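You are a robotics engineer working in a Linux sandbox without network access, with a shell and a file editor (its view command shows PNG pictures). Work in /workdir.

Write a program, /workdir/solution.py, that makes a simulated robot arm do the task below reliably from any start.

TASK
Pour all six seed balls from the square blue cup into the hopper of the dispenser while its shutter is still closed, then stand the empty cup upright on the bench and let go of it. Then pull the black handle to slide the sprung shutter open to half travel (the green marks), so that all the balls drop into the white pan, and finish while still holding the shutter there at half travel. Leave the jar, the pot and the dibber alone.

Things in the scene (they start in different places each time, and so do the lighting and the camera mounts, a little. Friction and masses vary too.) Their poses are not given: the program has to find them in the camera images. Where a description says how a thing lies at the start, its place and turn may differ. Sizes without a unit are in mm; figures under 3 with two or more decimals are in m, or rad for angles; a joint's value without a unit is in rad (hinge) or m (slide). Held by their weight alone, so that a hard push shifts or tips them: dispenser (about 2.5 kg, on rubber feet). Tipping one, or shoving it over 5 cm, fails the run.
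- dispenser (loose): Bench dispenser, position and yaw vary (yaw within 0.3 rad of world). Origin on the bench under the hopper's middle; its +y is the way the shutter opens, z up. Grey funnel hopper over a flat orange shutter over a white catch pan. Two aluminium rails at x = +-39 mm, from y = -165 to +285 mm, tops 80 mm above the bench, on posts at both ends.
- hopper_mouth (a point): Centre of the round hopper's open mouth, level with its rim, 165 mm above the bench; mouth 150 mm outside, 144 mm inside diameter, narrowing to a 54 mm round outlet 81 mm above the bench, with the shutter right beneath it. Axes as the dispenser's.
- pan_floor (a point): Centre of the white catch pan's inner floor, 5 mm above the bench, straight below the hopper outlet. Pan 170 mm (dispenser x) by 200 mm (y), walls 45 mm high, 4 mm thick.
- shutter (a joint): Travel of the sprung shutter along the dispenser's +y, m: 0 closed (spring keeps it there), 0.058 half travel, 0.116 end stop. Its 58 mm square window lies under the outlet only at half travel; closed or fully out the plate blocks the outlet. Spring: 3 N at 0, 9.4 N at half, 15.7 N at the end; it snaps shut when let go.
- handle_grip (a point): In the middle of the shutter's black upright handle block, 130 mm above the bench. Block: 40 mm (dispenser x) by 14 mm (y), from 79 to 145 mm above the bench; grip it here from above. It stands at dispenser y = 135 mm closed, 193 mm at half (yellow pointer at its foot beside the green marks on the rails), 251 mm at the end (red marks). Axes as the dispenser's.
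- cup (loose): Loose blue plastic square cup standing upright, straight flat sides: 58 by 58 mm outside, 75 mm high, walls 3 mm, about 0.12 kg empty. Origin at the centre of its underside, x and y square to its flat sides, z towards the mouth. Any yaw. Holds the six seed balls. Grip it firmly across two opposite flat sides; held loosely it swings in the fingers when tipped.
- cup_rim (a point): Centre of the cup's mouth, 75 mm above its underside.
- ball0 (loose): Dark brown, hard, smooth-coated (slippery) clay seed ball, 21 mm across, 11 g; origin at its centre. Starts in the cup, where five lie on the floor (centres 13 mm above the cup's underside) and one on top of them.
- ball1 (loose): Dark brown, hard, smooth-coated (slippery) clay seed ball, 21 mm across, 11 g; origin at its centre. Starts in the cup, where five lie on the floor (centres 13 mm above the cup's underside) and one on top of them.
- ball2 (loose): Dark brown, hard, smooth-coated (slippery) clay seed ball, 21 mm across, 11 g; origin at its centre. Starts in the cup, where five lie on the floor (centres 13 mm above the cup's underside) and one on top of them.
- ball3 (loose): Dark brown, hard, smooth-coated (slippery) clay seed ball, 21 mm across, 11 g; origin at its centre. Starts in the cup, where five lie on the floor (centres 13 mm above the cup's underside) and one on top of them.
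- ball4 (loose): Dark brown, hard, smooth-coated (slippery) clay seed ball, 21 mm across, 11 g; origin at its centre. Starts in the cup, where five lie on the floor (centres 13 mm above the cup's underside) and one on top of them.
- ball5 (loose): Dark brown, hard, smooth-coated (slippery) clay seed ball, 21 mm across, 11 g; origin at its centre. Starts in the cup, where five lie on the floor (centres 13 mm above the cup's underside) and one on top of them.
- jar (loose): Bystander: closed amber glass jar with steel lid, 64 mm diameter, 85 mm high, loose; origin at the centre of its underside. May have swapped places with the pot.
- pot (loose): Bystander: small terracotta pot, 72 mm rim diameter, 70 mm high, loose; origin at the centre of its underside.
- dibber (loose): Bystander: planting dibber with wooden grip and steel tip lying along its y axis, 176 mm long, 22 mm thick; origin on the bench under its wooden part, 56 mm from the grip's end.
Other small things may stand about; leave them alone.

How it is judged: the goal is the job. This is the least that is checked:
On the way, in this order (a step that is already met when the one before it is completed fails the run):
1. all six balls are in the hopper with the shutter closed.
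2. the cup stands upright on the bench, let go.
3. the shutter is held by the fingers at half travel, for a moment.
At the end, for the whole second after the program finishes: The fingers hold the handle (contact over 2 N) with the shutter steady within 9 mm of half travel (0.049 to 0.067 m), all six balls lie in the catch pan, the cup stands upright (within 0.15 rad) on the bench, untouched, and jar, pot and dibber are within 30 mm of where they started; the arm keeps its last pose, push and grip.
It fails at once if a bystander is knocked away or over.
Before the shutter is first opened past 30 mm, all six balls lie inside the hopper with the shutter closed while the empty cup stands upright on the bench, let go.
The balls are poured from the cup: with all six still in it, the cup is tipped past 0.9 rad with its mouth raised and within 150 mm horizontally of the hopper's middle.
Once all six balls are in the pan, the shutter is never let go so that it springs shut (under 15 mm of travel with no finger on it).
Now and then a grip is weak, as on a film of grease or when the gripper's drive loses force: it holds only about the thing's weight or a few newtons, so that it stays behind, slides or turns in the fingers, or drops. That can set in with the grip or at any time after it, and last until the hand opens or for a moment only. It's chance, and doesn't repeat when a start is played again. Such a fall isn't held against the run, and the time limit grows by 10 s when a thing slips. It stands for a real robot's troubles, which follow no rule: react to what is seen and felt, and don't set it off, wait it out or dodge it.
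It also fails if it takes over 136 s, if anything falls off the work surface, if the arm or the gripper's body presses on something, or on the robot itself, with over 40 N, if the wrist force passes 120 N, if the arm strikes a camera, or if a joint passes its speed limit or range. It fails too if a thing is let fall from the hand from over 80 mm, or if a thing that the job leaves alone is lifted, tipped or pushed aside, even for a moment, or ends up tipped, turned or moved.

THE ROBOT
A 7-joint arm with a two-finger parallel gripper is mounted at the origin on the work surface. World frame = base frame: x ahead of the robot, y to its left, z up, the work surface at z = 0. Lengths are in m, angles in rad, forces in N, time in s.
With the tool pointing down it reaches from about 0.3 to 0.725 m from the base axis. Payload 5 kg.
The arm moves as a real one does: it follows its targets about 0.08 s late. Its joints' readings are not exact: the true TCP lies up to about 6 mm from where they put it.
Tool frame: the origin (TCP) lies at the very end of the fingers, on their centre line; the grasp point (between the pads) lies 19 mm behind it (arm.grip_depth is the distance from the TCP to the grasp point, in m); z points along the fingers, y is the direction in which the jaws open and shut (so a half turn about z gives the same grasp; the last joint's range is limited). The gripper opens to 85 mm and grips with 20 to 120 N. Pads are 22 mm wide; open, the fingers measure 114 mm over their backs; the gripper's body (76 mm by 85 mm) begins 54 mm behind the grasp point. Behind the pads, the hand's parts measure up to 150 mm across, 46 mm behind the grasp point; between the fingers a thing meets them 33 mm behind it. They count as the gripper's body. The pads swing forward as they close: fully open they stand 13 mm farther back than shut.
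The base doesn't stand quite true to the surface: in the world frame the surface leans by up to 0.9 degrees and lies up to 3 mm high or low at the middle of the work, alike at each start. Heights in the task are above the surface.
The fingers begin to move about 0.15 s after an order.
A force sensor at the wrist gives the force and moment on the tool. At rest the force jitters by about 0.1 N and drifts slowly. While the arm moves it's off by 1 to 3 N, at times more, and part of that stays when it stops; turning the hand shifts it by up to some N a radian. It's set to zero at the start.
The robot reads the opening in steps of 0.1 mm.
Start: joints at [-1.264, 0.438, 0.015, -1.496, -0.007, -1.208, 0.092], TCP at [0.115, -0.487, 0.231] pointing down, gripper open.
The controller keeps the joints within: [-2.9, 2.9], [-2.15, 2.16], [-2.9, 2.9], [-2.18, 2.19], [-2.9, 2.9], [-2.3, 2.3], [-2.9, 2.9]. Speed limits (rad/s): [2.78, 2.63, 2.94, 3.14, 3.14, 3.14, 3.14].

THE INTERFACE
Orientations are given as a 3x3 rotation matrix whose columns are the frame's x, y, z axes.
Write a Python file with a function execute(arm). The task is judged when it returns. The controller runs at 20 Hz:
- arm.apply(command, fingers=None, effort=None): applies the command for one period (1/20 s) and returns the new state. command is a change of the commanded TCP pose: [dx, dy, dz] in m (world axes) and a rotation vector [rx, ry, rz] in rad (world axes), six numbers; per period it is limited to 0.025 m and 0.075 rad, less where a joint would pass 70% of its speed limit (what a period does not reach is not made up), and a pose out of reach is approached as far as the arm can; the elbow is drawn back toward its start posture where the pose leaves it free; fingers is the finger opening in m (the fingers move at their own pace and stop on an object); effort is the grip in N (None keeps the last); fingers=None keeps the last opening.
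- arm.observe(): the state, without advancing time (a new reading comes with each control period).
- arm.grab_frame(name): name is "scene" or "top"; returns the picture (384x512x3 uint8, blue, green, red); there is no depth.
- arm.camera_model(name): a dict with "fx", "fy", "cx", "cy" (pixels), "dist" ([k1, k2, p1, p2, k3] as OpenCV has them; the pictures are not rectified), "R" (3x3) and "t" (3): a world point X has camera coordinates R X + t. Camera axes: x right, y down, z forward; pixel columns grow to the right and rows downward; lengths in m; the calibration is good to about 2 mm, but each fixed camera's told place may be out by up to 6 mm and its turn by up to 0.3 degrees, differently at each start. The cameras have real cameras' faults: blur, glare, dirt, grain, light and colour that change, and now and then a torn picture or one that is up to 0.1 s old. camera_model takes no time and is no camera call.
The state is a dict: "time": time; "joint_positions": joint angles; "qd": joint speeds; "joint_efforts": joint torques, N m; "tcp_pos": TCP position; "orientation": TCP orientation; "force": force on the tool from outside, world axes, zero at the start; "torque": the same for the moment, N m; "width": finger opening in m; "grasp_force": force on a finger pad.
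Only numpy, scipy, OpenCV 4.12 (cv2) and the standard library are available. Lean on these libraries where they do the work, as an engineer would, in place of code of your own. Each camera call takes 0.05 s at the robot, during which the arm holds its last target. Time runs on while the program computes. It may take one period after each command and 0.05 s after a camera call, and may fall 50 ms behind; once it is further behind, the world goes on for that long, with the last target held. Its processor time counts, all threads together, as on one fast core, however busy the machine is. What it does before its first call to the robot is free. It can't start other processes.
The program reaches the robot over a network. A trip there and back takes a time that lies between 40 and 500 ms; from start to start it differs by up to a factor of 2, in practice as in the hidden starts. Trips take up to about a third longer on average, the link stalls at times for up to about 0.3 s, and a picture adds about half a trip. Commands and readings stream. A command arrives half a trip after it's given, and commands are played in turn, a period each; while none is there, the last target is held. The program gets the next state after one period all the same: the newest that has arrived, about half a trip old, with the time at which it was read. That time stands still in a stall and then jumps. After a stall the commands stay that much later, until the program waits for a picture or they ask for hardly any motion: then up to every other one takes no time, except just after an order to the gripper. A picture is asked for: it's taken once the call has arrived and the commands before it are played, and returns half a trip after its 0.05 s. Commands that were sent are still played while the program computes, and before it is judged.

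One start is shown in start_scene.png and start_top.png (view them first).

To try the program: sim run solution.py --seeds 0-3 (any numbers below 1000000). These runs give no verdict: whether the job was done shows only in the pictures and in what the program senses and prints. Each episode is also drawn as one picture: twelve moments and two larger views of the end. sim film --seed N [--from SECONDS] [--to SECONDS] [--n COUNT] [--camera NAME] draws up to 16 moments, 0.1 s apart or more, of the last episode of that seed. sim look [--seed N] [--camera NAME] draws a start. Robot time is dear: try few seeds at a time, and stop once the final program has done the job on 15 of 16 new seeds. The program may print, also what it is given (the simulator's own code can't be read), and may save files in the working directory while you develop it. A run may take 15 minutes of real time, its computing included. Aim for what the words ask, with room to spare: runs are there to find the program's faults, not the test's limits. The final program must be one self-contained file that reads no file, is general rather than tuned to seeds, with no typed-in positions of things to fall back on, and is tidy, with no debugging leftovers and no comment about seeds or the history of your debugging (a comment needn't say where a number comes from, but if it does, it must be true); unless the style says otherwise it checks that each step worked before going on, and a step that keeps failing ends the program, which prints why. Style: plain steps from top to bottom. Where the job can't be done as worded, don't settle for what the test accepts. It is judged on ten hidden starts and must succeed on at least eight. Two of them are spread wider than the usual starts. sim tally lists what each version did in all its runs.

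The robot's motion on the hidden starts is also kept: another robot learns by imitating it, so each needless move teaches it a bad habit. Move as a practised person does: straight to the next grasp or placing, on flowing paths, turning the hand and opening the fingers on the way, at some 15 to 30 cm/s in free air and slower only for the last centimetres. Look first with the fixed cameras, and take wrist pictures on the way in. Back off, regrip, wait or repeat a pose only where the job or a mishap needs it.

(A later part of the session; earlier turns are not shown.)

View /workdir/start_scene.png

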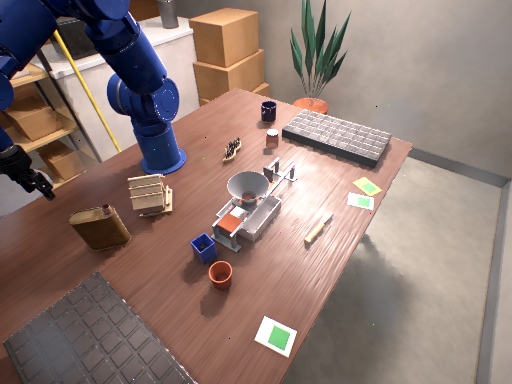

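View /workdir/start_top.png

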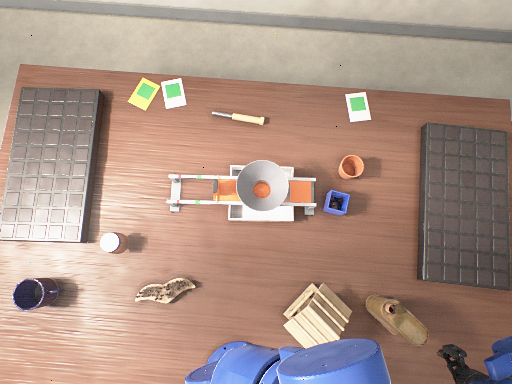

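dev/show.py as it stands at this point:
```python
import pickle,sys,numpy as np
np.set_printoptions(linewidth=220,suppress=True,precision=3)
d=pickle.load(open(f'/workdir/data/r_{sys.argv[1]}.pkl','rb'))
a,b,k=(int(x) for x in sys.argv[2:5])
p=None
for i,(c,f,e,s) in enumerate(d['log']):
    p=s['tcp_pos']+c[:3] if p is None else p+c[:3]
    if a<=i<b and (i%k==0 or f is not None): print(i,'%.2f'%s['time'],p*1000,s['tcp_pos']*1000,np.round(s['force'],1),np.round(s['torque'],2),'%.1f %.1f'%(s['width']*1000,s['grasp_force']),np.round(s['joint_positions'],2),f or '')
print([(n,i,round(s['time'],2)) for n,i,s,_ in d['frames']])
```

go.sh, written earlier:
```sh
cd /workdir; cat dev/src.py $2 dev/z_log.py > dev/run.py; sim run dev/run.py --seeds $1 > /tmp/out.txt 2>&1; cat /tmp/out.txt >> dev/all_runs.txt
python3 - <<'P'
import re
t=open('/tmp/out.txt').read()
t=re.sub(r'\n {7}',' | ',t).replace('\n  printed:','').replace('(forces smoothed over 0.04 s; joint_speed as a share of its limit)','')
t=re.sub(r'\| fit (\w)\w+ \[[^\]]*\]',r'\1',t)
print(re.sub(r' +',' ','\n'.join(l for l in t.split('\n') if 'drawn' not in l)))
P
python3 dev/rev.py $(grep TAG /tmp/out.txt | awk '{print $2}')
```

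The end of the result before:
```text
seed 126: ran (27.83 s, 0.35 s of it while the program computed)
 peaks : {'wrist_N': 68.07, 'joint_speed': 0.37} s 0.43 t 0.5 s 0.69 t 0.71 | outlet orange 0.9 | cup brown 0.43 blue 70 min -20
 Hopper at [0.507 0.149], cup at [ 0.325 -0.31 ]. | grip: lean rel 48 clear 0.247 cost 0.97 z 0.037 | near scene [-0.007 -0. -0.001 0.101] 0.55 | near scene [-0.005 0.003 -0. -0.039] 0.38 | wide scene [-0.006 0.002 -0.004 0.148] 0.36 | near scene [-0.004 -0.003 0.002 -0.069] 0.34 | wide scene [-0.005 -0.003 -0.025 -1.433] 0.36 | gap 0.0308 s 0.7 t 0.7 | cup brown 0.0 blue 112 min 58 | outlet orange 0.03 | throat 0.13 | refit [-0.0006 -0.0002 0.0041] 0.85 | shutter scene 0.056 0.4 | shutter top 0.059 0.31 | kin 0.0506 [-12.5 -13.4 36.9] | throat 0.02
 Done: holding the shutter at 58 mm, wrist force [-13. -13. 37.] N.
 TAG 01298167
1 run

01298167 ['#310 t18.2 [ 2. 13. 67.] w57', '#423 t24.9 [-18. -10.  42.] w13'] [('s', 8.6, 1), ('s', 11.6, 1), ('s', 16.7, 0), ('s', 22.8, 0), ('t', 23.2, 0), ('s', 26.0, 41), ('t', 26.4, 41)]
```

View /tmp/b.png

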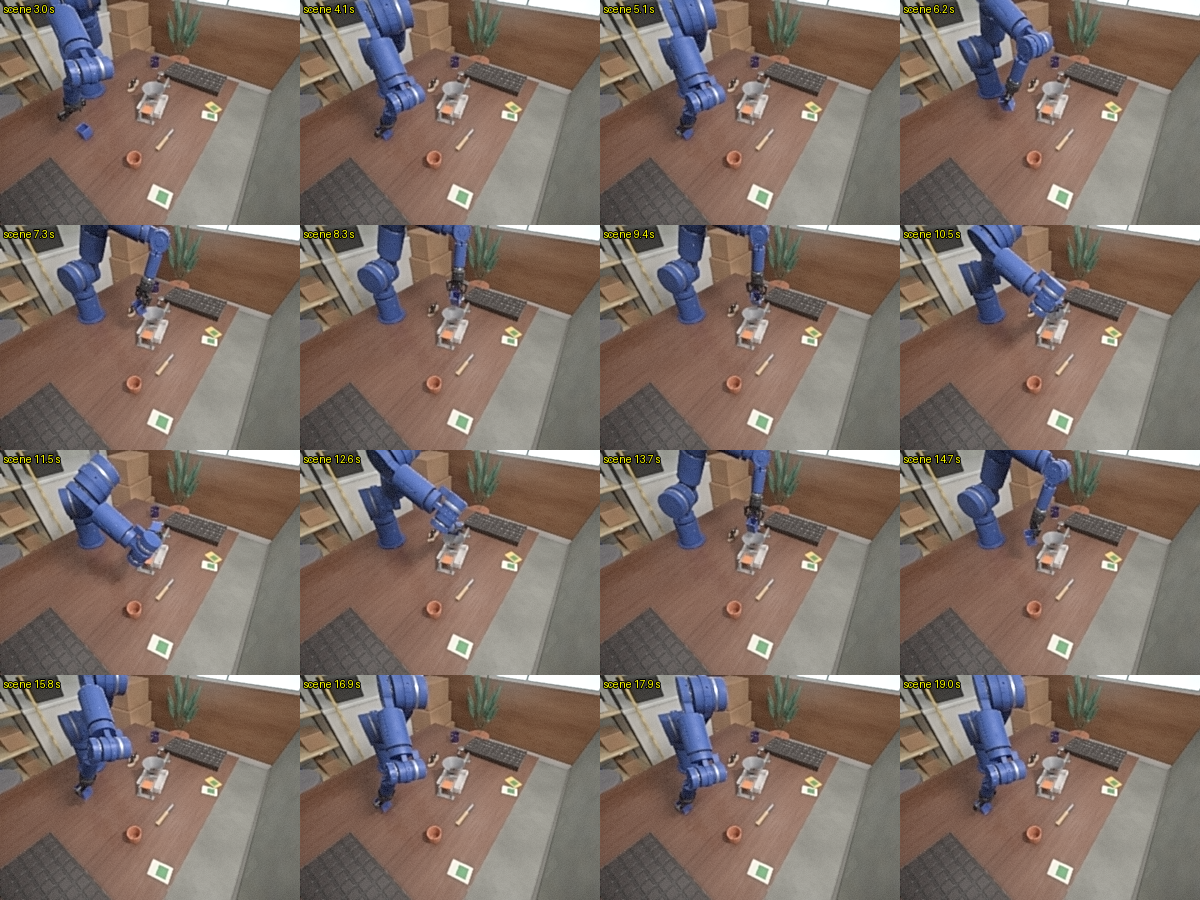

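```bash
cd /workdir && cat dev/src.py
```

```bash
cd /workdir && python3 dev/show.py 01298167 55 90 2; python3 dev/show.py 01298167 290 322 1; cat dev/go.sh; sim tally | tail -5
```

```text
"""Pour the seed balls into the dispenser, put the cup back, and hold the shutter at half travel.

The steps are in do_job at the end of the file. A pose is a 4x4 matrix, in the world frame unless
said otherwise. Lengths are in m, angles in rad, forces in N.
"""
import collections
import itertools

import cv2
import numpy as np
from scipy.ndimage import convolve1d
from scipy.optimize import minimize
from scipy.spatial.transform import Rotation, Slerp

cv2.setNumThreads(1)

CUP_WIDTH, CUP_HEIGHT = 0.058, 0.075
JAR_RADIUS, JAR_HEIGHT = 0.035, 0.085  # about covers the pot too
HOPPER_RADIUS, HOPPER_HEIGHT = 0.075, 0.165
RAIL_HEIGHT = 0.080
HANDLE_Y, HANDLE_THICKNESS = 0.135, 0.014
SHUTTER_END_Y, HALF_TRAVEL = -0.151, 0.058


class StepFailed(Exception):
    """A step could not be made to work."""


# ---------------------------------------------------------------- poses

def shift(x=0.0, y=0.0, z=0.0):
    """A translation; arrays give a stack of them."""
    position = np.stack(np.broadcast_arrays(x, y, z), axis=-1)
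    pose = np.tile(np.eye(4), position.shape[:-1] + (1, 1))
    pose[..., :3, 3] = position
    return pose


def turn(axis, angle):
    """A rotation about the x, y or z axis; an array gives a stack of them."""
    angle = np.asarray(angle, float)
    pose = np.tile(np.eye(4), angle.shape + (1, 1))
    pose[..., :3, :3] = Rotation.from_rotvec(angle[..., None] * np.eye(3)["xyz".index(axis)]).as_matrix()
    return pose


def on_bench(x, y, yaw):
    return shift(x, y) @ turn("z", yaw)


def transform(pose, points):
    """Points given in a pose's frame (or in each of a stack), in the outer frame."""
    return points @ pose[..., :3, :3].swapaxes(-1, -2) + pose[..., None, :3, 3]


def heading(vector):
    return np.arctan2(vector[1], vector[0])


def radius_of(pose):
    return np.linalg.norm(pose[:2, 3])


def wrap(angle):
    return (angle + np.pi) % (2 * np.pi) - np.pi


def tilt_of(pose):
    return np.arccos(np.clip(pose[2, 2], -1, 1))


def grid(*axes):
    """All combinations, one row per axis."""
    return np.array(np.meshgrid(*axes, indexing="ij")).reshape(len(axes), -1)


# ---------------------------------------------------------------- pictures

CAMERAS = ("scene", "top")
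CELL = 0.004
PLAN = np.stack(np.meshgrid(np.arange(0.2, 0.84, CELL), np.arange(-0.62, 0.62, CELL)), axis=-1)
IN_REACH = np.abs(np.linalg.norm(PLAN, axis=-1) - 0.53) < 0.25


def edge_field(image, blur):
    """Per pixel (cos 2a, sin 2a) of the colour gradient's angle a, scaled by its local contrast."""
    smooth = cv2.GaussianBlur(image, (0, 0), blur)
    gx = cv2.Sobel(smooth, -1, 1, 0, scale=1 / 8)
    gy = cv2.Sobel(smooth, -1, 0, 1, scale=1 / 8)
    xx, yy, xy = (cv2.transform(product, np.ones((1, 3))) for product in (gx * gx, gy * gy, gx * gy))
    scale = xx + yy + cv2.GaussianBlur(xx + yy, (0, 0), 5) + 4
    return np.dstack([(xx - yy) / scale, 2 * xy / scale])


def sample(image, pixels):
    rows = pixels.reshape(-1, pixels.shape[-2], 2).astype(np.float32)
    return cv2.remap(image, rows, None, cv2.INTER_LINEAR).reshape(pixels.shape[:-1] + image.shape[2:])


class View:
    """One picture with its camera's calibration."""

    def __init__(self, name, model, image):
        self.name, self.model, self.image = name, model, image.astype(np.float32)
        self.eye = -model["R"].T @ model["t"]
        self.edges = edge_field(self.image, 0.7)
        blue, green, red = cv2.split(cv2.GaussianBlur(self.image, (0, 0), 0.7))
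        self.blueness = np.clip((blue - np.maximum(red, green)) / (0.25 * blue + 12), 0, 1)

    def project(self, points):
        """As cv2.projectPoints, without the cost of its Jacobian."""
        model = self.model
        local = points @ model["R"].T + model["t"]
        x, y = local[..., 0] / local[..., 2], local[..., 1] / local[..., 2]
        k1, k2, p1, p2, k3 = model["dist"]
        r2 = x * x + y * y
        radial = 1 + r2 * (k1 + r2 * (k2 + r2 * k3))
        u = x * radial + 2 * p1 * x * y + p2 * (r2 + 2 * x * x)
        v = y * radial + 2 * p2 * x * y + p1 * (r2 + 2 * y * y)
        return np.stack([model["fx"] * u + model["cx"], model["fy"] * v + model["cy"]], axis=-1)

    def colours(self, pose, points):
        return sample(self.image, self.project(transform(pose, points)))

    def plan(self, image, height):
        """The image laid out over the bench, true for things at the given height."""
        return sample(image, self.project(np.dstack([PLAN, np.full(PLAN.shape[:2], height)])))

    def trace(self, pose, wire):
        """For each piece of a wire model: its middle pixel, normal, length and edge strength."""
        start, end = (self.project(transform(pose, wire[:, k])) for k in (0, 1))
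        along = end - start
        length = np.hypot(along[..., 0], along[..., 1]) + 1e-9
        nx, ny = along[..., 1] / length, -along[..., 0] / length
        middle = (start + end) / 2
        field = sample(self.edges, middle)
        strength = field[..., 0] * (nx * nx - ny * ny) + field[..., 1] * 2 * nx * ny
        return middle, np.stack([nx, ny], axis=-1), length, strength


class Cameras:
    def __init__(self, arm):
        self.arm = arm
        self.models = {name: dict(arm.camera_model(name)) for name in CAMERAS}

    def look(self, name):
        return View(name, self.models[name], self.arm.grab_frame(name))

    def look_both(self):
        return [self.look(name) for name in CAMERAS]

    def correct(self, name, error):
        """Take out the horizontal error with which a camera places things."""
        model = self.models[name]
        model["t"] = model["t"] + model["R"][:, :2] @ error


def line(start, end, step=0.008):
    """A straight edge as short pieces, each a pair of points."""
    count = max(1, round(np.linalg.norm(np.subtract(end, start)) / step))
    points = np.linspace(start, end, count + 1)
    return np.stack([points[:-1], points[1:]], axis=1)


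def circle(radius, height, count):
    angle = np.linspace(0, 2 * np.pi, count + 1)
    points = np.stack([radius * np.cos(angle), radius * np.sin(angle), np.full(count + 1, height)], axis=1)
    return np.stack([points[:-1], points[1:]], axis=1)


def ring_response(view, radius, height):
    """How well a level circle fits the picture at each place on the bench."""
    field = edge_field(view.plan(view.image, height), 0.8)
    half = int(radius / CELL) + 3
    y, x = np.mgrid[-half:half + 1, -half:half + 1] * CELL
    angle, weight = np.arctan2(y, x), np.exp(-((np.hypot(x, y) - radius) / CELL) ** 2)
    weight /= weight.sum()
    return (cv2.filter2D(field[..., 0], -1, weight * np.cos(2 * angle))
            + cv2.filter2D(field[..., 1], -1, weight * np.sin(2 * angle)))


def peaks(response, count, least=-np.inf):
    """The bench positions of the highest local maxima."""
    is_peak = (response == cv2.dilate(response, np.ones((11, 11)))) & (response > least)
    return PLAN[is_peak][np.argsort(-response[is_peak])[:count]]


def likely_places(responses):
    """The best places within reach by all views together and by each alone."""
    together = peaks(sum(responses) * IN_REACH, 2)
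    return np.concatenate([together] + [peaks(response * IN_REACH, 1) for response in responses])


def best_fit(match, guesses, steps):
    """The maximum of match(*parameters) next to the best of the guesses, and its value."""
    guess = guesses[:, np.argmax(match(*guesses))]
    simplex = np.vstack([np.zeros(len(steps)), np.eye(len(steps))])
    result = minimize(lambda x: -match(*(guess + x * steps)), simplex[0], method="Nelder-Mead",
                      options={"initial_simplex": simplex, "xatol": 0.1, "fatol": 0.002})
    return guess + result.x * steps, -result.fun


def fit_on_bench(views, match, guesses, yaw_step, least):
    """(x, y, yaw) of a standing thing, for each camera in whose view it matches at least `least`."""
    scores = [match(view, on_bench(*guesses)) for view in views]
    guess = guesses[:, np.argmax(np.sum(np.maximum(scores, 0) ** 2, axis=0))]
    around = np.arange(-4, 5) * 0.004
    near = guess[:, None] + grid(around, around, [-yaw_step, 0, yaw_step])
    fits = {}
    for view in views:
        fit, score = best_fit(lambda *p: match(view, on_bench(*p)), near, [0.002, 0.002, yaw_step / 2])
        print('   fit', view.name, np.round(fit, 4), round(score, 2))  #DBG
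        if score >= least:
            fits[view.name] = fit
    return fits


def agreed(fits):
    """The cameras' mean pose, or None if none saw the thing or they differ too much."""
    values = np.array(list(fits.values()))
    if len(values) == 0 or np.any(np.ptp(values, axis=0) > (0.025, 0.025, 0.2)):
        return None
    return on_bench(*values.mean(axis=0))


# ---------------------------------------------------------------- seeing the dispenser

PAN_CORNERS = [(-0.085, -0.1, 0.045), (0.085, -0.1, 0.045), (0.085, 0.1, 0.045), (-0.085, 0.1, 0.045)]
RAILS = np.concatenate([line((x, -0.165, RAIL_HEIGHT), (x, 0.285, RAIL_HEIGHT), 0.012)
                        for x in (-0.044, -0.034, 0.034, 0.044)])
DISPENSER = np.concatenate([circle(HOPPER_RADIUS - 0.001, HOPPER_HEIGHT, 128), RAILS]
                           + [line(PAN_CORNERS[k - 1], PAN_CORNERS[k], 0.012) for k in range(4)])


def behind_hopper(view, dispenser, points):
    """Which of the points, given in the dispenser's frame, the hopper hides."""
    eye = transform(np.linalg.inv(dispenser), view.eye[None])
    hidden = False
    for height, radius in ((0.1, 0.032), (0.13, 0.052), (HOPPER_HEIGHT, HOPPER_RADIUS + 0.003)):
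        crossing = points + (eye - points) * (height - points[:, 2:]) / (eye[..., 2:] - points[:, 2:])
        hidden |= (np.hypot(crossing[..., 0], crossing[..., 1]) < radius) & (points[:, 2] < height - 0.01)
    return hidden


def dispenser_match(view, pose):
    *_, strength = view.trace(pose, DISPENSER)
    seen = ~behind_hopper(view, pose, DISPENSER.mean(axis=1))
    return np.sum(strength * seen, axis=-1) / np.sum(seen, axis=-1)


def fit_dispenser(views):
    places = likely_places([ring_response(view, HOPPER_RADIUS, HOPPER_HEIGHT) for view in views])
    guesses = np.hstack([grid([x], [y], np.arange(-0.6, 0.6, 0.02)) for x, y in places])
    return fit_on_bench(views, dispenser_match, guesses, yaw_step=0.02, least=0.25)


def refit_dispenser(views, dispenser):
    """The dispenser's pose near the known one, in case it has been dragged."""
    def match(*move):
        return sum(dispenser_match(view, dispenser @ on_bench(*move)) for view in views)

    move, _ = best_fit(match, grid([-0.004, 0, 0.004], np.arange(-2, 12) * 0.004, [0]), [0.002, 0.002, 0.01])
    print('   refit', np.round(move, 4), round(_, 2))  #DBG
    return dispenser @ on_bench(*move)


def shutter_travel(views, dispenser):
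    """The travel of a shutter near half way, from where its orange rear end lies; None if unseen."""
    travels = HALF_TRAVEL + np.arange(-0.04, 0.025, 0.0005)
    points = grid(travels + SHUTTER_END_Y, np.linspace(-0.024, 0.024, 17), [0.077]).T[:, [1, 0, 2]]
    step = np.r_[np.ones(14), 0, -np.ones(14)] / 14
    rise = 0.0
    for view in views:
        blue, _, red = view.colours(dispenser, points).reshape(len(travels), -1, 3).mean(axis=1).T
        orange = (red ** 2 - blue ** 2) / (red.max() + 20) ** 2  # squared, as the duller bench is reddish too
        rise += np.maximum(convolve1d(orange, step, mode="nearest"), 0) ** 2
        r = convolve1d(orange, step, mode="nearest"); print('   shutter', view.name, round(travels[np.argmax(r)], 4), round(r.max(), 2))  #DBG
    return travels[np.argmax(rise)] if rise.max() > 0.12 ** 2 else None


def disc(radius, height):
    return np.concatenate([circle(share * radius, height, round(24 * share))[:, 0] for share in (0.25, 0.5, 0.75, 1)])


def outlet_bare(top, dispenser):
    """Whether the closed shutter plainly shows through the outlet, with no balls on it."""
    outlet = top.colours(dispenser, disc(0.02, RAIL_HEIGHT))
    wall = np.median(top.colours(dispenser, circle(0.058, 0.15, 48)[:, 0]), axis=0)
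    orange = (outlet[:, 2] > 0.85 * wall[2]) & (outlet[:, 2] / wall[2] > outlet[:, 0] / wall[0] + 0.3)
    print('   outlet orange', round(orange.mean(), 2))  #DBG
    return orange.mean() > 0.75


def throat_brownness(scene, dispenser):
    """How brown the hopper's throat is against its grey wall, seen from the side."""
    wall = np.median(scene.colours(dispenser, disc(0.02, 0.145)), axis=0) + 10
    blue, _, red = np.mean(scene.colours(dispenser, disc(0.015, 0.114)) / wall, axis=0)
    print('   throat', round(red - blue, 2))  #DBG
    return red - blue


# ---------------------------------------------------------------- seeing the cup

CUP_MIDDLE = np.array([0, 0, CUP_HEIGHT / 2])
CUP_HALF = np.array([CUP_WIDTH, CUP_WIDTH, CUP_HEIGHT]) / 2
CUP_CORNERS = CUP_MIDDLE + CUP_HALF * grid(*[(-1, 1)] * 3).T


def cup_wire():
    """The twelve outer edges in pieces, with the normals of the two faces that meet at each."""
    pieces, normals = [], []
    for first, second in itertools.combinations(np.vstack([np.eye(3), -np.eye(3)]), 2):
        if first @ second == 0:
            middle = CUP_MIDDLE + (first + second) * CUP_HALF
            along = np.cross(first, second) * (CUP_HALF - 0.003)
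            pieces.append(line(middle - along, middle + along))
            normals += [(first, second)] * len(pieces[-1])
    return np.concatenate(pieces), np.array(normals)


CUP, CUP_NORMALS = cup_wire()


def cup_match(view, pose):
    """Blue just inside the outline and none just outside, and contrast along the edges in sight."""
    pixel, normal, length, strength = view.trace(pose, CUP)
    sight = transform(np.linalg.inv(pose), view.eye[None]) - CUP[:, 0]
    first, second = (np.sum(sight * CUP_NORMALS[:, k], axis=-1) > 0 for k in (0, 1))
    centre = view.project(transform(pose, CUP_MIDDLE[None]))
    outward = normal * np.sign(np.sum((pixel - centre) * normal, axis=-1, keepdims=True))
    step = sample(view.blueness, pixel - 1.2 * outward) - sample(view.blueness, pixel + 1.2 * outward)
    outline, seen = length * (first ^ second), length * (first | second)
    return (np.sum(step * outline, axis=-1) / np.sum(outline, axis=-1)
            + np.sum(strength * seen, axis=-1) / np.sum(seen, axis=-1)) / 2


def blue_response(view):
    """How much each place on the bench looks like a blue patch of the cup's size."""
    blue = view.plan(view.blueness, CUP_HEIGHT / 2)
    return cv2.GaussianBlur(blue, (0, 0), 0.025 / CELL) - 2 * cv2.GaussianBlur(blue, (0, 0), 0.07 / CELL)


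def fit_standing_cup(views):
    around = np.arange(-2, 3) * 0.006
    places = likely_places([blue_response(view) for view in views])
    guesses = np.hstack([grid(x + around, y + around, np.arange(0, np.pi / 2, 0.2)) for x, y in places])
    return fit_on_bench(views, cup_match, guesses, yaw_step=0.1, least=0.42)


def balls_left(top, cup):
    """Whether brown shows in the mouth of the standing cup, seen from above."""
    across = np.linspace(-0.027, 0.027, 19)
< truncated lines 353-498 >
...ientation turned that share of the way to the goal's."""
    turned = pose.copy()
    turned[:3, :3] = Slerp((0, 1), Rotation.from_matrix([pose[:3, :3], goal[:3, :3]]))(share).as_matrix()
    return turned


def cup_lost(state):
    return state["width"] < CUP_WIDTH - 0.008


def grip_weak(state):
    return cup_lost(state) or state["grasp_force"] < 0.3 * CUP_EFFORT


def grip_watch():
    """A stop condition: the cup is gone, or the grip has been weak for more than a moment."""
    recent = collections.deque([False], maxlen=10)

    def failing(state):
        recent.append(grip_weak(state))
        return cup_lost(state) or all(recent)

    return failing


def touching(state):
    return state["force"][2] > 6


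def bumped(state):
    return np.linalg.norm(state["force"]) > 12


def survey(cameras):
    """Find the dispenser, the cup and the round things beside it, and make the two cameras agree."""
    for _ in range(2 * TRIES):
        views = cameras.look_both()
        dispenser_fits, cup_fits = fit_dispenser(views), fit_standing_cup(views)
        dispenser, cup = agreed(dispenser_fits), agreed(cup_fits)
        if dispenser is not None and cup is not None:
            break
    else:
        raise StepFailed("the dispenser and the upright cup were not both found")
    rings = sum(ring_response(view, JAR_RADIUS - 0.002, JAR_HEIGHT - 0.005) for view in views)
    beside_cup = np.abs(np.linalg.norm(PLAN - cup[:2, 3], axis=-1) - 0.13) < 0.055
    bystanders = peaks(rings * beside_cup, 2, least=0.45)
    outlet_bare(views[1], dispenser), balls_left(views[1], cup)  #DBG
    for name in dispenser_fits.keys() & cup_fits.keys():
        cameras.correct(name, (dispenser_fits[name][:2] - dispenser[:2, 3] + cup_fits[name][:2] - cup[:2, 3]) / 2)
    return dispenser, cup, bystanders


def find_cup_again(cameras):
    """The standing cup's pose, and the views it was found in."""
    for _ in range(TRIES):
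        views = cameras.look_both()
        cup = agreed(fit_standing_cup(views))
        if cup is not None:
            return cup, views
    raise StepFailed("the cup does not stand upright on the bench")


def grip_cup(hand, home, grip):
    """Come down on the cup and close on it. True if it is firmly held."""
    grasp = home @ grip
    away = (hand.pose - grasp)[:2, 3]
    distance = np.linalg.norm(away)
    legs = [leg(shift(z=0.045) @ grasp, 0.22), leg(grasp, SLOW)]
    if distance > 0.05:
        approach = shift(*0.05 * away / distance) @ at_height(grasp, TRAVEL_HEIGHT)
        swing = wrap(heading(grasp[:, 1]) - heading(hand.pose[:, 1]))
        last_joint_turn = abs(swing - heading(grasp[:, 3]) + heading(hand.pose[:, 3]))
        speed = min(FAST, distance * 1.2 / max(last_joint_turn, 1.7))
        legs = [leg(turned_towards(approach, hand.pose, 0.1), speed, 1.0), leg(shift(z=0.09) @ grasp)] + legs
    else:
        legs = [leg(at_height(grasp, hand.pose[2, 3]), turn_rate=0.8)] + legs
    return hand.move(legs, stop_if=bumped, fingers=OPEN) and hand.close(CUP_WIDTH, CUP_EFFORT, ease=0.002)


def check_grip(cameras, hand, grip):
    """The tool's pose in the held cup's frame as it is seen now, and whether that is a real slip.

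    A cup that neither camera can make out is taken to sit as before.
    """
    if cup_lost(hand.state):
        return grip, False
    hand.wait(0.1)
    cup_from_pads = shift(z=hand.grip_depth) @ np.linalg.inv(grip)
    for name in CAMERAS:
        view = cameras.look(name)
        tool = hand.measured()
        pads = tool @ shift(z=-hand.grip_depth)
        level = turn("z", heading(tool[:, 1]) - np.pi / 2)

        def cup_at(along, across, up, angle):
            return level @ shift(along, across, up) @ level.T @ pads @ turn("y", angle) @ cup_from_pads

        def match(along, across, up, angle):
            """Distance along the line of sight hardly shows, so the likelier slips are preferred."""
            unlikeliness = 150 * along ** 2 + 400 * across ** 2 + 30 * up ** 2
            return cup_match(view, cup_at(along, across, up, angle)) - unlikeliness

        near, steps = np.arange(-2, 3) * 0.004, [0.003, 0.003, 0.003, 0.06]
        sinks = np.arange(-7, 3) * 0.005
        slip, score = best_fit(match, grid(near, near[::2], sinks, [0]), steps)
        print('   near', name, np.round(slip, 3), round(score, 2))  #DBG
        if score < 0.42:
            big_slip, big_score = best_fit(match, grid(2 * near, [0], sinks, np.arange(-1.8, 1.81, 0.2)), steps)
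            print('   wide', name, np.round(big_slip, 3), round(big_score, 2))  #DBG
            if big_score > max(score + 0.08, 0.33):
                slip, score = big_slip, big_score
        if score > 0.3:
            along, _, up, angle = slip
            return np.linalg.inv(cup_at(along, 0, up, angle)) @ tool, np.hypot(along, up) > 0.018 or abs(angle) > 0.3
    return grip, False


def pouring(dispenser, grip, tilt):
    """The tool's pose with the cup tipped so far, its lip over the hopper's middle.

    From there the balls fall only a short way before they meet the far wall.
    The hand swings across the arm's reach; at a near hopper a little outwards, away from the base.
    """
    direction = heading(dispenser[:, 3]) - np.interp(radius_of(dispenser), (0.42, 0.6), (1.35, 1.65))
    cup = on_bench(*dispenser[:2, 3], direction) @ turn("y", tilt) @ shift(-CUP_WIDTH / 2, 0, -CUP_HEIGHT)
    lowest = min(transform(cup, CUP_CORNERS)[:, 2].min(), transform(cup @ grip, HAND_HULL)[:, 2].min())
    gap = np.interp(tilt, (READY_TILT, 1.2, 1.75), (0.035, 0.018, 0.012))
    return shift(z=HOPPER_HEIGHT + gap - lowest) @ cup @ grip


def way_to_hopper(dispenser, home, grip):
    """Legs from the cup's place to the hopper: up past its neighbours, then over the rim."""
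    grasp, ready = home @ grip, pouring(dispenser, grip, READY_TILT)
    across = (dispenser - home)[:2, 3]
    share = max(0.0, 1 - 0.14 / np.linalg.norm(across))
    before_rim = shift(*share * across, HOPPER_HEIGHT + 0.035) @ turned_towards(grasp, ready, 0.7 * share)
    return [leg(pose, turn_rate=0.9) for pose in (shift(z=0.11) @ grasp, before_rim, ready)]


def pour(hand, cameras, dispenser, home, grip, wary):
    """Carry the cup to the hopper and tip it out; if wary, not with a cup that slipped on the way.

    Returns whether it was tipped far enough, and the new grip if it slipped (else None).
    """
    legs = [leg(shift(z=0.02) @ hand.pose, 0.12)] + way_to_hopper(dispenser, home, grip)
    carried = hand.move(legs, stop_if=grip_watch())
    seen, slipped = check_grip(cameras, hand, grip)
    if not carried or (slipped and wary) or grip_weak(hand.state):
        return False, seen

    tilts = np.linspace(READY_TILT, POUR_TILT, 12)[1:]
    hand.move([leg(pouring(dispenser, grip, tilt), turn_rate=1.1 if tilt < 1.4 else 0.65) for tilt in tilts],
              stop_if=grip_watch())
    seen, slipped = check_grip(cameras, hand, grip)
    tilt = tilt_of(hand.pose @ np.linalg.inv(seen if slipped else grip))
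    return tilt > EMPTYING_TILT and not cup_lost(hand.state), seen if slipped else None


def way_back(hand, dispenser, home, grip):
    """Legs that right the cup and bring it, from wherever it is, to just over its place."""
    def distance(tool):
        return np.linalg.norm((tool @ np.linalg.inv(grip) - home)[:2, 3])

    way, out = way_to_hopper(dispenser, home, grip), distance(hand.pose)
    legs = [passed for passed in reversed(way) if out > 0.02 and distance(passed[0]) < out + 0.03]
    if len(legs) == len(way):
        tilts = np.arange(tilt_of(hand.pose @ np.linalg.inv(grip)) - 0.15, READY_TILT, -0.15)
        legs = [leg(pouring(dispenser, grip, tilt)) for tilt in tilts] + legs
    return legs + [leg(shift(z=HOVER) @ home @ grip)]


def put_back(hand, cameras, dispenser, home, grip, slipped_grip):
    """Bring the cup back over its place, look how it hangs, and stand it down."""
    for _ in range(TRIES):
        grip = grip if slipped_grip is None else slipped_grip
        # A cup that turned in the fingers changes the hand's lean, which the bench and the arm's reach limit.
        lean = np.arctan2(grip[0, 2], -grip[2, 2])
        yaw = heading(home[:, 0]) if lean > -0.1 else heading(home[:, 3]) - 1.5
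        place = on_bench(*home[:2, 3], yaw) @ turn("y", lean - np.clip(lean, -0.85, 0.85))
        place = shift(z=-transform(place, CUP_CORNERS)[:, 2].min()) @ place
        if cup_lost(hand.state) or not hand.move(way_back(hand, dispenser, place, grip), stop_if=cup_lost):
            return
        seen, _ = check_grip(cameras, hand, grip)
        if tilt_of(hand.pose @ np.linalg.inv(seen)) < tilt_of(place) + 0.3:
            break
        slipped_grip = seen
    else:
        raise StepFailed("the cup keeps turning in the fingers")

    gap = transform(hand.pose @ np.linalg.inv(seen), CUP_CORNERS)[:, 2].min()
    print('   gap', round(gap, 4))  #DBG

    def lowered(depth):
        return shift(z=-depth) @ hand.pose

    if slipped_grip is None and gap > HOVER - 0.01:
        hand.move([leg(lowered(HOVER - 0.008), SLOW), leg(lowered(HOVER - 0.002), 0.025)], stop_if=touching)
    else:  # the arm is stiff and its readings come late, so an unsure height is felt for very slowly
        hand.move([leg(lowered(np.clip(gap, 0.008, HOVER) - 0.008), SLOW), leg(lowered(HOVER + 0.02), 0.007)],
                  stop_if=lambda state: touching(state) or cup_lost(state))


def at_handle(hand, dispenser, travel):
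    """The tool's pose on the handle, jaws along the slide, leaning sideways as the arm's reach needs."""
    radius = radius_of(dispenser @ shift(y=HANDLE_Y + HALF_TRAVEL))
    lean = np.arcsin((radius - np.clip(radius, 0.45, 0.64)) / WRIST_BEHIND_TCP)
    return (dispenser @ shift(0, HANDLE_Y + travel, HANDLE_GRIP_HEIGHT) @ turn("y", -lean) @ turn("x", np.pi)
            @ shift(z=hand.grip_depth))


def go_to_handle(hand, dispenser):
    """Rise, cross over the hopper and lower the half open fingers round the handle."""
    around = at_handle(hand, dispenser, 0.0)
    clear = shift(z=0.05) @ hand.pose
    high = at_height(clear, max(clear[2, 3], 0.14))
    crossing = shift(*0.25 * (around - high)[:2, 3]) @ at_height(high, max(high[2, 3], TRAVEL_HEIGHT))
    hand.move([leg(clear, 0.2), leg(high), leg(turned_towards(crossing, around, 0.25)),
               leg(at_height(around, TRAVEL_HEIGHT)), leg(shift(z=0.04) @ around, 0.17), leg(around, 0.08)],
              fingers=HANDLE_OPENING, fingers_at=0.4)


def stand_back(hand, dispenser):
    """Lift the open hand clear, and towards the hopper so that it does not hide the cup."""
    clear = shift(z=0.07) @ hand.pose
    across = (dispenser - hand.pose)[:2, 3]
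    aside = shift(*0.06 * across / max(np.linalg.norm(across), 0.2)) @ at_height(clear, max(clear[2, 3], TRAVEL_HEIGHT))
    hand.move([leg(clear, 0.2), leg(aside)])


def grip_handle(hand):
    """Close on the handle. The hand stays put, so that a finger is behind it even between tries."""
    for _ in range(TRIES):
        if hand.close(HANDLE_THICKNESS, HANDLE_EFFORT):
            return
        hand.open(min(OPEN, hand.state["width"] + 0.03))
    raise StepFailed("no firm grip on the handle")


def handle_held(state):
    return abs(state["width"] - HANDLE_THICKNESS) < 0.004 and state["grasp_force"] > 0.45 * HANDLE_EFFORT


def hold_at_half(hand, cameras, dispenser, full_throat):
    """Pull to half travel, trim it by sight, and see that the hopper has run empty. Returns the travel.

    The hand bears down a little throughout: were it to lift, the spring would drag the dispenser along.
    """
    def pulled(travel):
        return shift(z=-press) @ at_handle(hand, dispenser, travel)

    # The arm is softer farther out, so it takes more depth there for the same force.
    press = np.interp(radius_of(hand.pose), (0.45, 0.64, 0.73), (0.0009, 0.002, 0.004))
    travel, shakes = HALF_TRAVEL - 0.005, 0
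    hand.move([leg(pulled(0.008), 0.06), leg(pulled(travel), SLOW)])
    for _ in range(3 * TRIES):
        hand.wait(0.3)
        views = cameras.look_both()
        state = hand.read()
        standing = refit_dispenser(views, dispenser)
        seen = shutter_travel(views, standing)
        print('   kin', round((np.linalg.inv(dispenser) @ hand.measured())[1, 3] - HANDLE_Y, 4), np.round(hand.state['force'], 1))  #DBG
        lifting = state["force"][2] < 4
        if not handle_held(state):
            print("The grip on the handle gave way.")
            hand.open(min(OPEN, state["width"] + 0.03))
            grip_handle(hand)
        elif seen is None:
            continue
        elif abs(seen - HALF_TRAVEL) > 0.004 or (lifting and press < 0.006):
            press = min(0.006, press + 0.001 * lifting)
            travel = np.clip(travel + HALF_TRAVEL - seen, HALF_TRAVEL - 0.02, HALF_TRAVEL + 0.04)
            hand.move([leg(pulled(travel), 0.04)])
        elif throat_brownness(views[0], standing) < max(0.16, 0.8 * full_throat):
            return seen
        elif shakes < 2:
            print("Balls seem stuck in the hopper.")
            shakes += 1
            hand.move([leg(pulled(travel + offset), 0.03) for offset in (0.008, -0.008, 0.0)])
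        else:
            raise StepFailed("the shutter is at half travel, but the hopper does not run empty")
    raise StepFailed("the shutter was not seen at half travel")


def do_job(arm):
    cameras = Cameras(arm)
    dispenser, cup, bystanders = survey(cameras)
    print(f"Hopper at {dispenser[:2, 3].round(3)}, cup at {cup[:2, 3].round(3)}.")
    hand = Hand(arm)

    # Pour the balls and put the cup back; after a mishap, grip it afresh.
    for attempt in range(TRIES):
        home, grip = plan_grip(hand, cup, dispenser, bystanders)
        poured = False
        if grip_cup(hand, home, grip):
            poured, slipped_grip = pour(hand, cameras, dispenser, home, grip, wary=attempt == 0)
            put_back(hand, cameras, dispenser, home, grip, slipped_grip)
        hand.open()
        if poured:
            go_to_handle(hand, dispenser)
        else:
            print("The grip on the cup did not hold.")
            stand_back(hand, dispenser)
        cup, (scene, top) = find_cup_again(cameras)
        if poured and not balls_left(top, cup):
            break
        if poured:
            print("There are balls left in the cup.")
            stand_back(hand, dispenser)
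    else:
        raise StepFailed("the cup could not be emptied into the hopper")
    if outlet_bare(top, dispenser):
        raise StepFailed("the cup is empty, but the balls are not in the hopper")

    # Open the shutter half way and keep it there.
    grip_handle(hand)
    travel = hold_at_half(hand, cameras, dispenser, throat_brownness(scene, dispenser))
    print(f"Done: holding the shutter at {1000 * travel:.0f} mm, wrist force {hand.state['force'].round()} N.")


def execute(arm):
    try:
        do_job(arm)
    except StepFailed as failure:
        print("Stopped:", failure)
```

```text
56 3.74 [ 321.378 -310.11    37.006] [ 323.001 -310.941   56.718] [0.8 0.6 0.2] [ 0.03 -0.33  0.01] 85.0 0.0 [-0.6   0.84  0.21 -1.53 -0.41 -1.28 -0.28] 
58 3.83 [ 321.378 -310.11    36.766] [ 322.237 -311.412   48.715] [-0.2  0.4 -0.8] [ 0.04 -0.34  0.  ] 85.0 0.0 [-0.59  0.85  0.2  -1.53 -0.41 -1.27 -0.28] 
59 3.86 [ 321.378 -310.11    36.766] [ 322.007 -311.464   46.757] [-0.   0.8 -0.5] [ 0.03 -0.35  0.01] 85.0 0.0 [-0.59  0.86  0.19 -1.53 -0.41 -1.26 -0.28] 
60 3.94 [ 321.378 -310.11    37.016] [ 320.976 -311.104   41.318] [0.5 0.4 0.1] [ 0.03 -0.35  0.01] 85.0 0.0 [-0.58  0.87  0.19 -1.53 -0.41 -1.25 -0.28] 
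62 4.05 [ 321.378 -310.11    37.516] [ 319.486 -309.804   37.44 ] [ 0.3 -0.3 -0.5] [ 0.02 -0.35  0.  ] 85.0 0.0 [-0.58  0.87  0.18 -1.53 -0.4  -1.25 -0.28] 
64 4.13 [ 321.378 -310.11    38.016] [ 318.65  -309.304   36.8  ] [-0.3  0.3  0.1] [ 0.04 -0.33  0.  ] 85.0 0.0 [-0.57  0.88  0.17 -1.53 -0.4  -1.24 -0.28] 
66 4.25 [ 321.378 -310.11    38.516] [ 320.027 -309.97    37.563] [0.1 1.  0.5] [ 0.03 -0.34  0.01] 85.0 0.0 [-0.57  0.88  0.16 -1.53 -0.39 -1.24 -0.29] 
68 4.31 [ 321.378 -310.11    38.766] [ 320.796 -310.338   38.046] [ 0.6  0.2 -0.3] [ 0.03 -0.35  0.01] 81.5 0.0 [-0.57  0.88  0.16 -1.53 -0.39 -1.24 -0.29] 
70 4.44 [ 321.378 -310.11    38.766] [ 321.272 -310.529   38.673] [0.5 0.3 1.1] [-0.1  -0.34  0.06] 63.5 0.5 [-0.56  0.88  0.15 -1.52 -0.38 -1.24 -0.3 ] 
72 4.54 [ 321.378 -310.11    38.766] [ 321.311 -310.631   39.106] [ 1.1 -0.1 -1.6] [-0.   -0.6   0.03] 57.6 48.1 [-0.56  0.88  0.14 -1.52 -0.37 -1.24 -0.3 ] 
74 4.65 [ 321.378 -310.11    39.15 ] [ 321.167 -310.276   39.348] [-0.   0.5 -1.8] [ 0.05 -0.53  0.  ] 57.6 48.2 [-0.55  0.88  0.13 -1.52 -0.37 -1.24 -0.3 ] 
76 4.74 [ 321.378 -310.11    41.594] [ 321.16  -310.236   39.399] [-0.3  0.5 -1.8] [ 0.04 -0.48 -0.  ] 57.6 48.2 [-0.55  0.88  0.13 -1.51 -0.37 -1.24 -0.31] 
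78 4.83 [ 321.378 -310.11    48.772] [ 321.561 -310.393   39.127] [ 0.2  0.3 -1.9] [ 0.04 -0.54  0.  ] 57.6 48.2 [-0.54  0.88  0.12 -1.51 -0.36 -1.24 -0.31] 
80 4.95 [ 321.378 -310.11    63.063] [ 321.359 -310.407   39.255] [ 0.3  0.5 -1.9] [ 0.04 -0.53  0.  ] 57.6 48.2 [-0.54  0.89  0.12 -1.51 -0.36 -1.24 -0.32] 
82 5.05 [ 321.399 -310.057   84.352] [ 321.547 -310.371   39.807] [ 0.3  0.7 -1.8] [ 0.04 -0.54 -0.  ] 57.6 48.2 [-0.54  0.89  0.11 -1.51 -0.35 -1.24 -0.32] 
84 5.12 [ 321.959 -308.65   109.107] [ 322.021 -310.221   40.247] [-0.2  0.2 -2. ] [ 0.04 -0.53  0.  ] 57.6 48.2 [-0.53  0.89  0.11 -1.5  -0.35 -1.24 -0.32] 
86 5.25 [ 324.489 -302.294  131.557] [ 319.575 -308.793   49.762] [-0.6  0.3 -4. ] [ 0.06 -0.56 -0.01] 57.6 48.2 [-0.53  0.87  0.1  -1.5  -0.34 -1.26 -0.34] 
88 5.35 [ 330.123 -288.14   147.711] [ 319.821 -309.157   69.215] [-1.4 -2.2 -1.5] [ 0.04 -0.58  0.01] 57.6 48.2 [-0.53  0.84  0.1  -1.49 -0.33 -1.3  -0.35] 
[('scene', 0, 0.28), ('top', 0, 0.7), ('scene', 142, 8.62), ('scene', 191, 11.62), ('scene', 282, 16.73), ('scene', 394, 22.82), ('top', 394, 23.25), ('scene', 438, 26.01), ('top', 438, 26.42)]
290 17.23 [ 321.378 -310.11    53.723] [ 320.545 -310.774   66.791] [-0.1  0.1 -1.3] [ 0.03 -0.47  0.  ] 57.5 56.2 [-0.38  0.93 -0.16 -1.4  -0.15 -1.27 -0.49] 
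291 17.28 [ 321.378 -310.11    50.366] [ 320.623 -310.403   66.629] [-0.3  0.2 -1.2] [ 0.04 -0.47  0.  ] 57.5 56.2 [-0.38  0.92 -0.16 -1.4  -0.16 -1.27 -0.49] 
292 17.33 [ 321.378 -310.11    47.335] [ 321.282 -310.388   65.947] [ 0.7  0.5 -1.1] [ 0.04 -0.47  0.  ] 57.5 56.2 [-0.38  0.92 -0.15 -1.4  -0.16 -1.27 -0.49] 
293 17.38 [ 321.378 -310.11    44.817] [ 321.782 -310.418   65.059] [ 0.4  0.7 -1.3] [ 0.04 -0.49  0.  ] 57.5 56.2 [-0.38  0.92 -0.15 -1.41 -0.16 -1.26 -0.49] 
294 17.43 [ 321.378 -310.11    42.862] [ 322.274 -310.446   63.877] [-0.1  0.8 -1.2] [ 0.06 -0.46 -0.01] 57.5 56.2 [-0.38  0.92 -0.15 -1.41 -0.16 -1.26 -0.49] 
295 17.48 [ 321.378 -310.11    41.418] [ 322.902 -310.824   62.768] [ 0.3 -0.1 -1.4] [ 0.05 -0.46  0.  ] 57.5 56.2 [-0.38  0.92 -0.14 -1.41 -0.16 -1.26 -0.48] 
296 17.54 [ 321.378 -310.11    40.398] [ 323.731 -311.507   60.906] [ 0.5  0.3 -1. ] [ 0.02 -0.45  0.01] 57.5 56.2 [-0.39  0.92 -0.14 -1.41 -0.16 -1.25 -0.48] 
297 17.58 [ 321.378 -310.11    39.702] [ 323.997 -311.763   58.719] [ 0.   0.7 -1.1] [ 0.03 -0.45  0.01] 57.5 56.2 [-0.39  0.93 -0.14 -1.41 -0.17 -1.25 -0.48] 
298 17.63 [ 321.378 -310.11    39.241] [ 323.819 -311.708   55.179] [ 0.5 -0.1 -2.3] [ 0.03 -0.47  0.  ] 57.5 56.2 [-0.39  0.93 -0.14 -1.41 -0.17 -1.24 -0.47] 
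299 17.69 [ 321.378 -310.11    38.964] [ 323.082 -311.252   50.446] [-0.2 -1.5 -0.9] [ 0.03 -0.48  0.01] 57.5 56.2 [-0.39  0.94 -0.13 -1.42 -0.17 -1.23 -0.47] 
300 17.74 [ 321.378 -310.11    38.826] [ 322.267 -310.745   46.605] [ 0.6 -0.4 -1.4] [ 0.04 -0.49  0.01] 57.5 56.2 [-0.39  0.95 -0.13 -1.42 -0.17 -1.23 -0.47] 
301 17.77 [ 321.378 -310.11    38.776] [ 321.884 -310.525   44.945] [ 0.2 -0.1 -1.3] [ 0.05 -0.49  0.01] 57.5 56.2 [-0.39  0.95 -0.13 -1.42 -0.17 -1.23 -0.47] 
302 17.83 [ 321.378 -310.11    38.766] [ 321.17  -310.142   41.653] [ 0.2  0.2 -1.7] [ 0.04 -0.49 -0.  ] 57.5 56.2 [-0.4   0.95 -0.13 -1.42 -0.18 -1.22 -0.46] 
303 17.88 [ 321.378 -310.11    38.766] [ 320.986 -310.106   40.288] [ 0.7 -0.1 -1.3] [ 0.04 -0.48  0.  ] 57.5 56.2 [-0.4   0.95 -0.12 -1.42 -0.18 -1.22 -0.46] 0.085
304 17.93 [ 321.378 -310.11    38.766] [ 321.009 -310.203   39.729] [ 0.3 -0.4 -1.3] [ 0.04 -0.48  0.  ] 57.5 56.2 [-0.4   0.96 -0.12 -1.42 -0.18 -1.22 -0.46] 
305 17.99 [ 321.378 -310.11    38.766] [ 320.916 -310.375   39.43 ] [ 0.8  4.1 14.9] [ 0.44  0.49 -0.28] 57.5 57.7 [-0.4   0.96 -0.12 -1.42 -0.18 -1.22 -0.46] 
306 18.03 [ 321.378 -310.11    38.766] [ 320.814 -310.584   39.366] [ 0.8  6.9 26.3] [ 0.67  1.28 -0.48] 57.5 58.7 [-0.4   0.96 -0.12 -1.42 -0.18 -1.22 -0.46] 
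307 18.07 [ 321.378 -310.11    38.766] [ 320.717 -310.827   39.316] [ 1.1  8.8 35.7] [ 0.82  1.93 -0.62] 57.5 59.5 [-0.4   0.96 -0.12 -1.42 -0.19 -1.22 -0.46] 
308 18.12 [ 321.378 -310.11    38.766] [ 320.612 -311.085   39.275] [ 1.4 10.3 44.2] [ 0.87  2.48 -0.73] 57.5 60.3 [-0.4   0.96 -0.12 -1.42 -0.19 -1.22 -0.46] 
309 18.16 [ 321.378 -310.11    38.766] [ 320.509 -311.339   39.238] [ 1.8 11.5 52.4] [ 0.91  3.01 -0.81] 57.5 61.0 [-0.4   0.96 -0.11 -1.42 -0.19 -1.22 -0.45] 
310 18.23 [ 321.378 -310.11    38.766] [ 320.341 -311.856   39.189] [ 2.4 13.3 66.6] [ 0.99  3.98 -0.98] 57.5 62.4 [-0.4   0.95 -0.11 -1.42 -0.19 -1.22 -0.45] 
311 18.28 [ 321.378 -310.11    38.766] [ 320.38  -312.025   38.669] [ 4.3  0.  -1.1] [ 0.01 -0.6   0.03] 58.9 0.0 [-0.4   0.96 -0.11 -1.42 -0.19 -1.22 -0.45] 
312 18.34 [ 321.378 -310.11    38.766] [ 320.073 -310.994   37.715] [ 0.3  1.  -1.2] [ 0.06 -0.35 -0.01] 66.9 0.0 [-0.41  0.96 -0.11 -1.43 -0.19 -1.22 -0.45] 
313 18.39 [ 321.378 -310.11    38.766] [ 319.859 -309.958   36.996] [-0.2  0.5 -0.6] [ 0.05 -0.33 -0.01] 73.7 0.0 [-0.41  0.96 -0.1  -1.43 -0.19 -1.22 -0.45] 
314 18.44 [ 321.378 -310.11    38.878] [ 319.769 -309.563   36.548] [-0.  -0.1 -0.1] [ 0.03 -0.34 -0.01] 80.4 0.0 [-0.41  0.96 -0.1  -1.43 -0.19 -1.22 -0.45] 
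315 18.48 [ 321.378 -310.11    39.406] [ 319.723 -309.6     36.341] [-0.  -0.  -0.2] [ 0.02 -0.33  0.01] 84.5 0.0 [-0.41  0.96 -0.1  -1.43 -0.2  -1.22 -0.45] 
316 18.53 [ 321.378 -310.11    40.768] [ 319.712 -309.645   36.226] [-0.1  0.2 -0.4] [ 0.03 -0.34  0.  ] 85.0 0.0 [-0.41  0.96 -0.1  -1.43 -0.2  -1.22 -0.45] 
317 18.57 [ 321.378 -310.11    43.379] [ 319.78  -309.75    36.367] [-0.1  0.2 -0.5] [ 0.02 -0.34  0.  ] 85.0 0.0 [-0.41  0.95 -0.1  -1.43 -0.2  -1.22 -0.45] 
318 18.62 [ 321.378 -310.11    47.546] [ 320.082 -310.017   36.948] [-0.2  0.3 -0.6] [ 0.02 -0.34  0.01] 85.0 0.0 [-0.41  0.95 -0.1  -1.43 -0.2  -1.22 -0.44] 
319 18.68 [ 321.378 -310.11    53.424] [ 320.453 -310.249   37.585] [-0.1  0.6 -0.2] [ 0.02 -0.33  0.  ] 85.0 0.0 [-0.41  0.95 -0.1  -1.43 -0.2  -1.22 -0.44] 
320 18.73 [ 321.378 -310.11    61.024] [ 320.926 -310.443   38.27 ] [ 0.4  0.2 -0. ] [ 0.02 -0.34  0.  ] 85.0 0.0 [-0.41  0.95 -0.09 -1.43 -0.2  -1.22 -0.44] 
321 18.77 [ 321.378 -310.11    70.207] [ 321.258 -310.535   38.681] [0.2 0.2 0.2] [ 0.03 -0.34  0.01] 85.0 0.0 [-0.41  0.95 -0.09 -1.43 -0.2  -1.22 -0.44] 
[('scene', 0, 0.28), ('top', 0, 0.7), ('scene', 142, 8.62), ('scene', 191, 11.62), ('scene', 282, 16.73), ('scene', 394, 22.82), ('top', 394, 23.25), ('scene', 438, 26.01), ('top', 438, 26.42)]
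cd /workdir; cat dev/src.py $2 dev/z_log.py > dev/run.py; sim run dev/run.py --seeds $1 > /tmp/out.txt 2>&1; cat /tmp/out.txt >> dev/all_runs.txt
python3 - <<'P'
import re
t=open('/tmp/out.txt').read()
t=re.sub(r'\n {7}',' | ',t).replace('\n  printed:','').replace('(forces smoothed over 0.04 s; joint_speed as a share of its limit)','')
t=re.sub(r'\| fit (\w)\w+ \[[^\]]*\]',r'\1',t)
print(re.sub(r' +',' ','\n'.join(l for l in t.split('\n') if 'drawn' not in l)))
P
python3 dev/rev.py $(grep TAG /tmp/out.txt | awk '{print $2}')
version 13, solution.py: 16 runs, on seeds 104-119; peak wrist force 60 N, highest fall 71 mm, largest shift of a thing to be left alone 0 mm
version 14, dev/po.py: 3 runs, on seeds 104,108,116; peak wrist force 19 N, highest fall 58 mm, largest shift of a thing to be left alone 0 mm
version 15, dev/po.py: 3 runs, on seeds 104,108,116; peak wrist force 19 N, highest fall 38 mm, largest shift of a thing to be left alone 0 mm
version 16, solution.py as it stands: 8 runs, on seeds 120-127; peak wrist force 97 N, highest fall 58 mm, largest shift of a thing to be left alone 0 mm
version 17, dev/run.py: 1 runs, on seeds 126; peak wrist force 68 N, highest fall 42 mm, largest shift of a thing to be left alone 0 mm
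```

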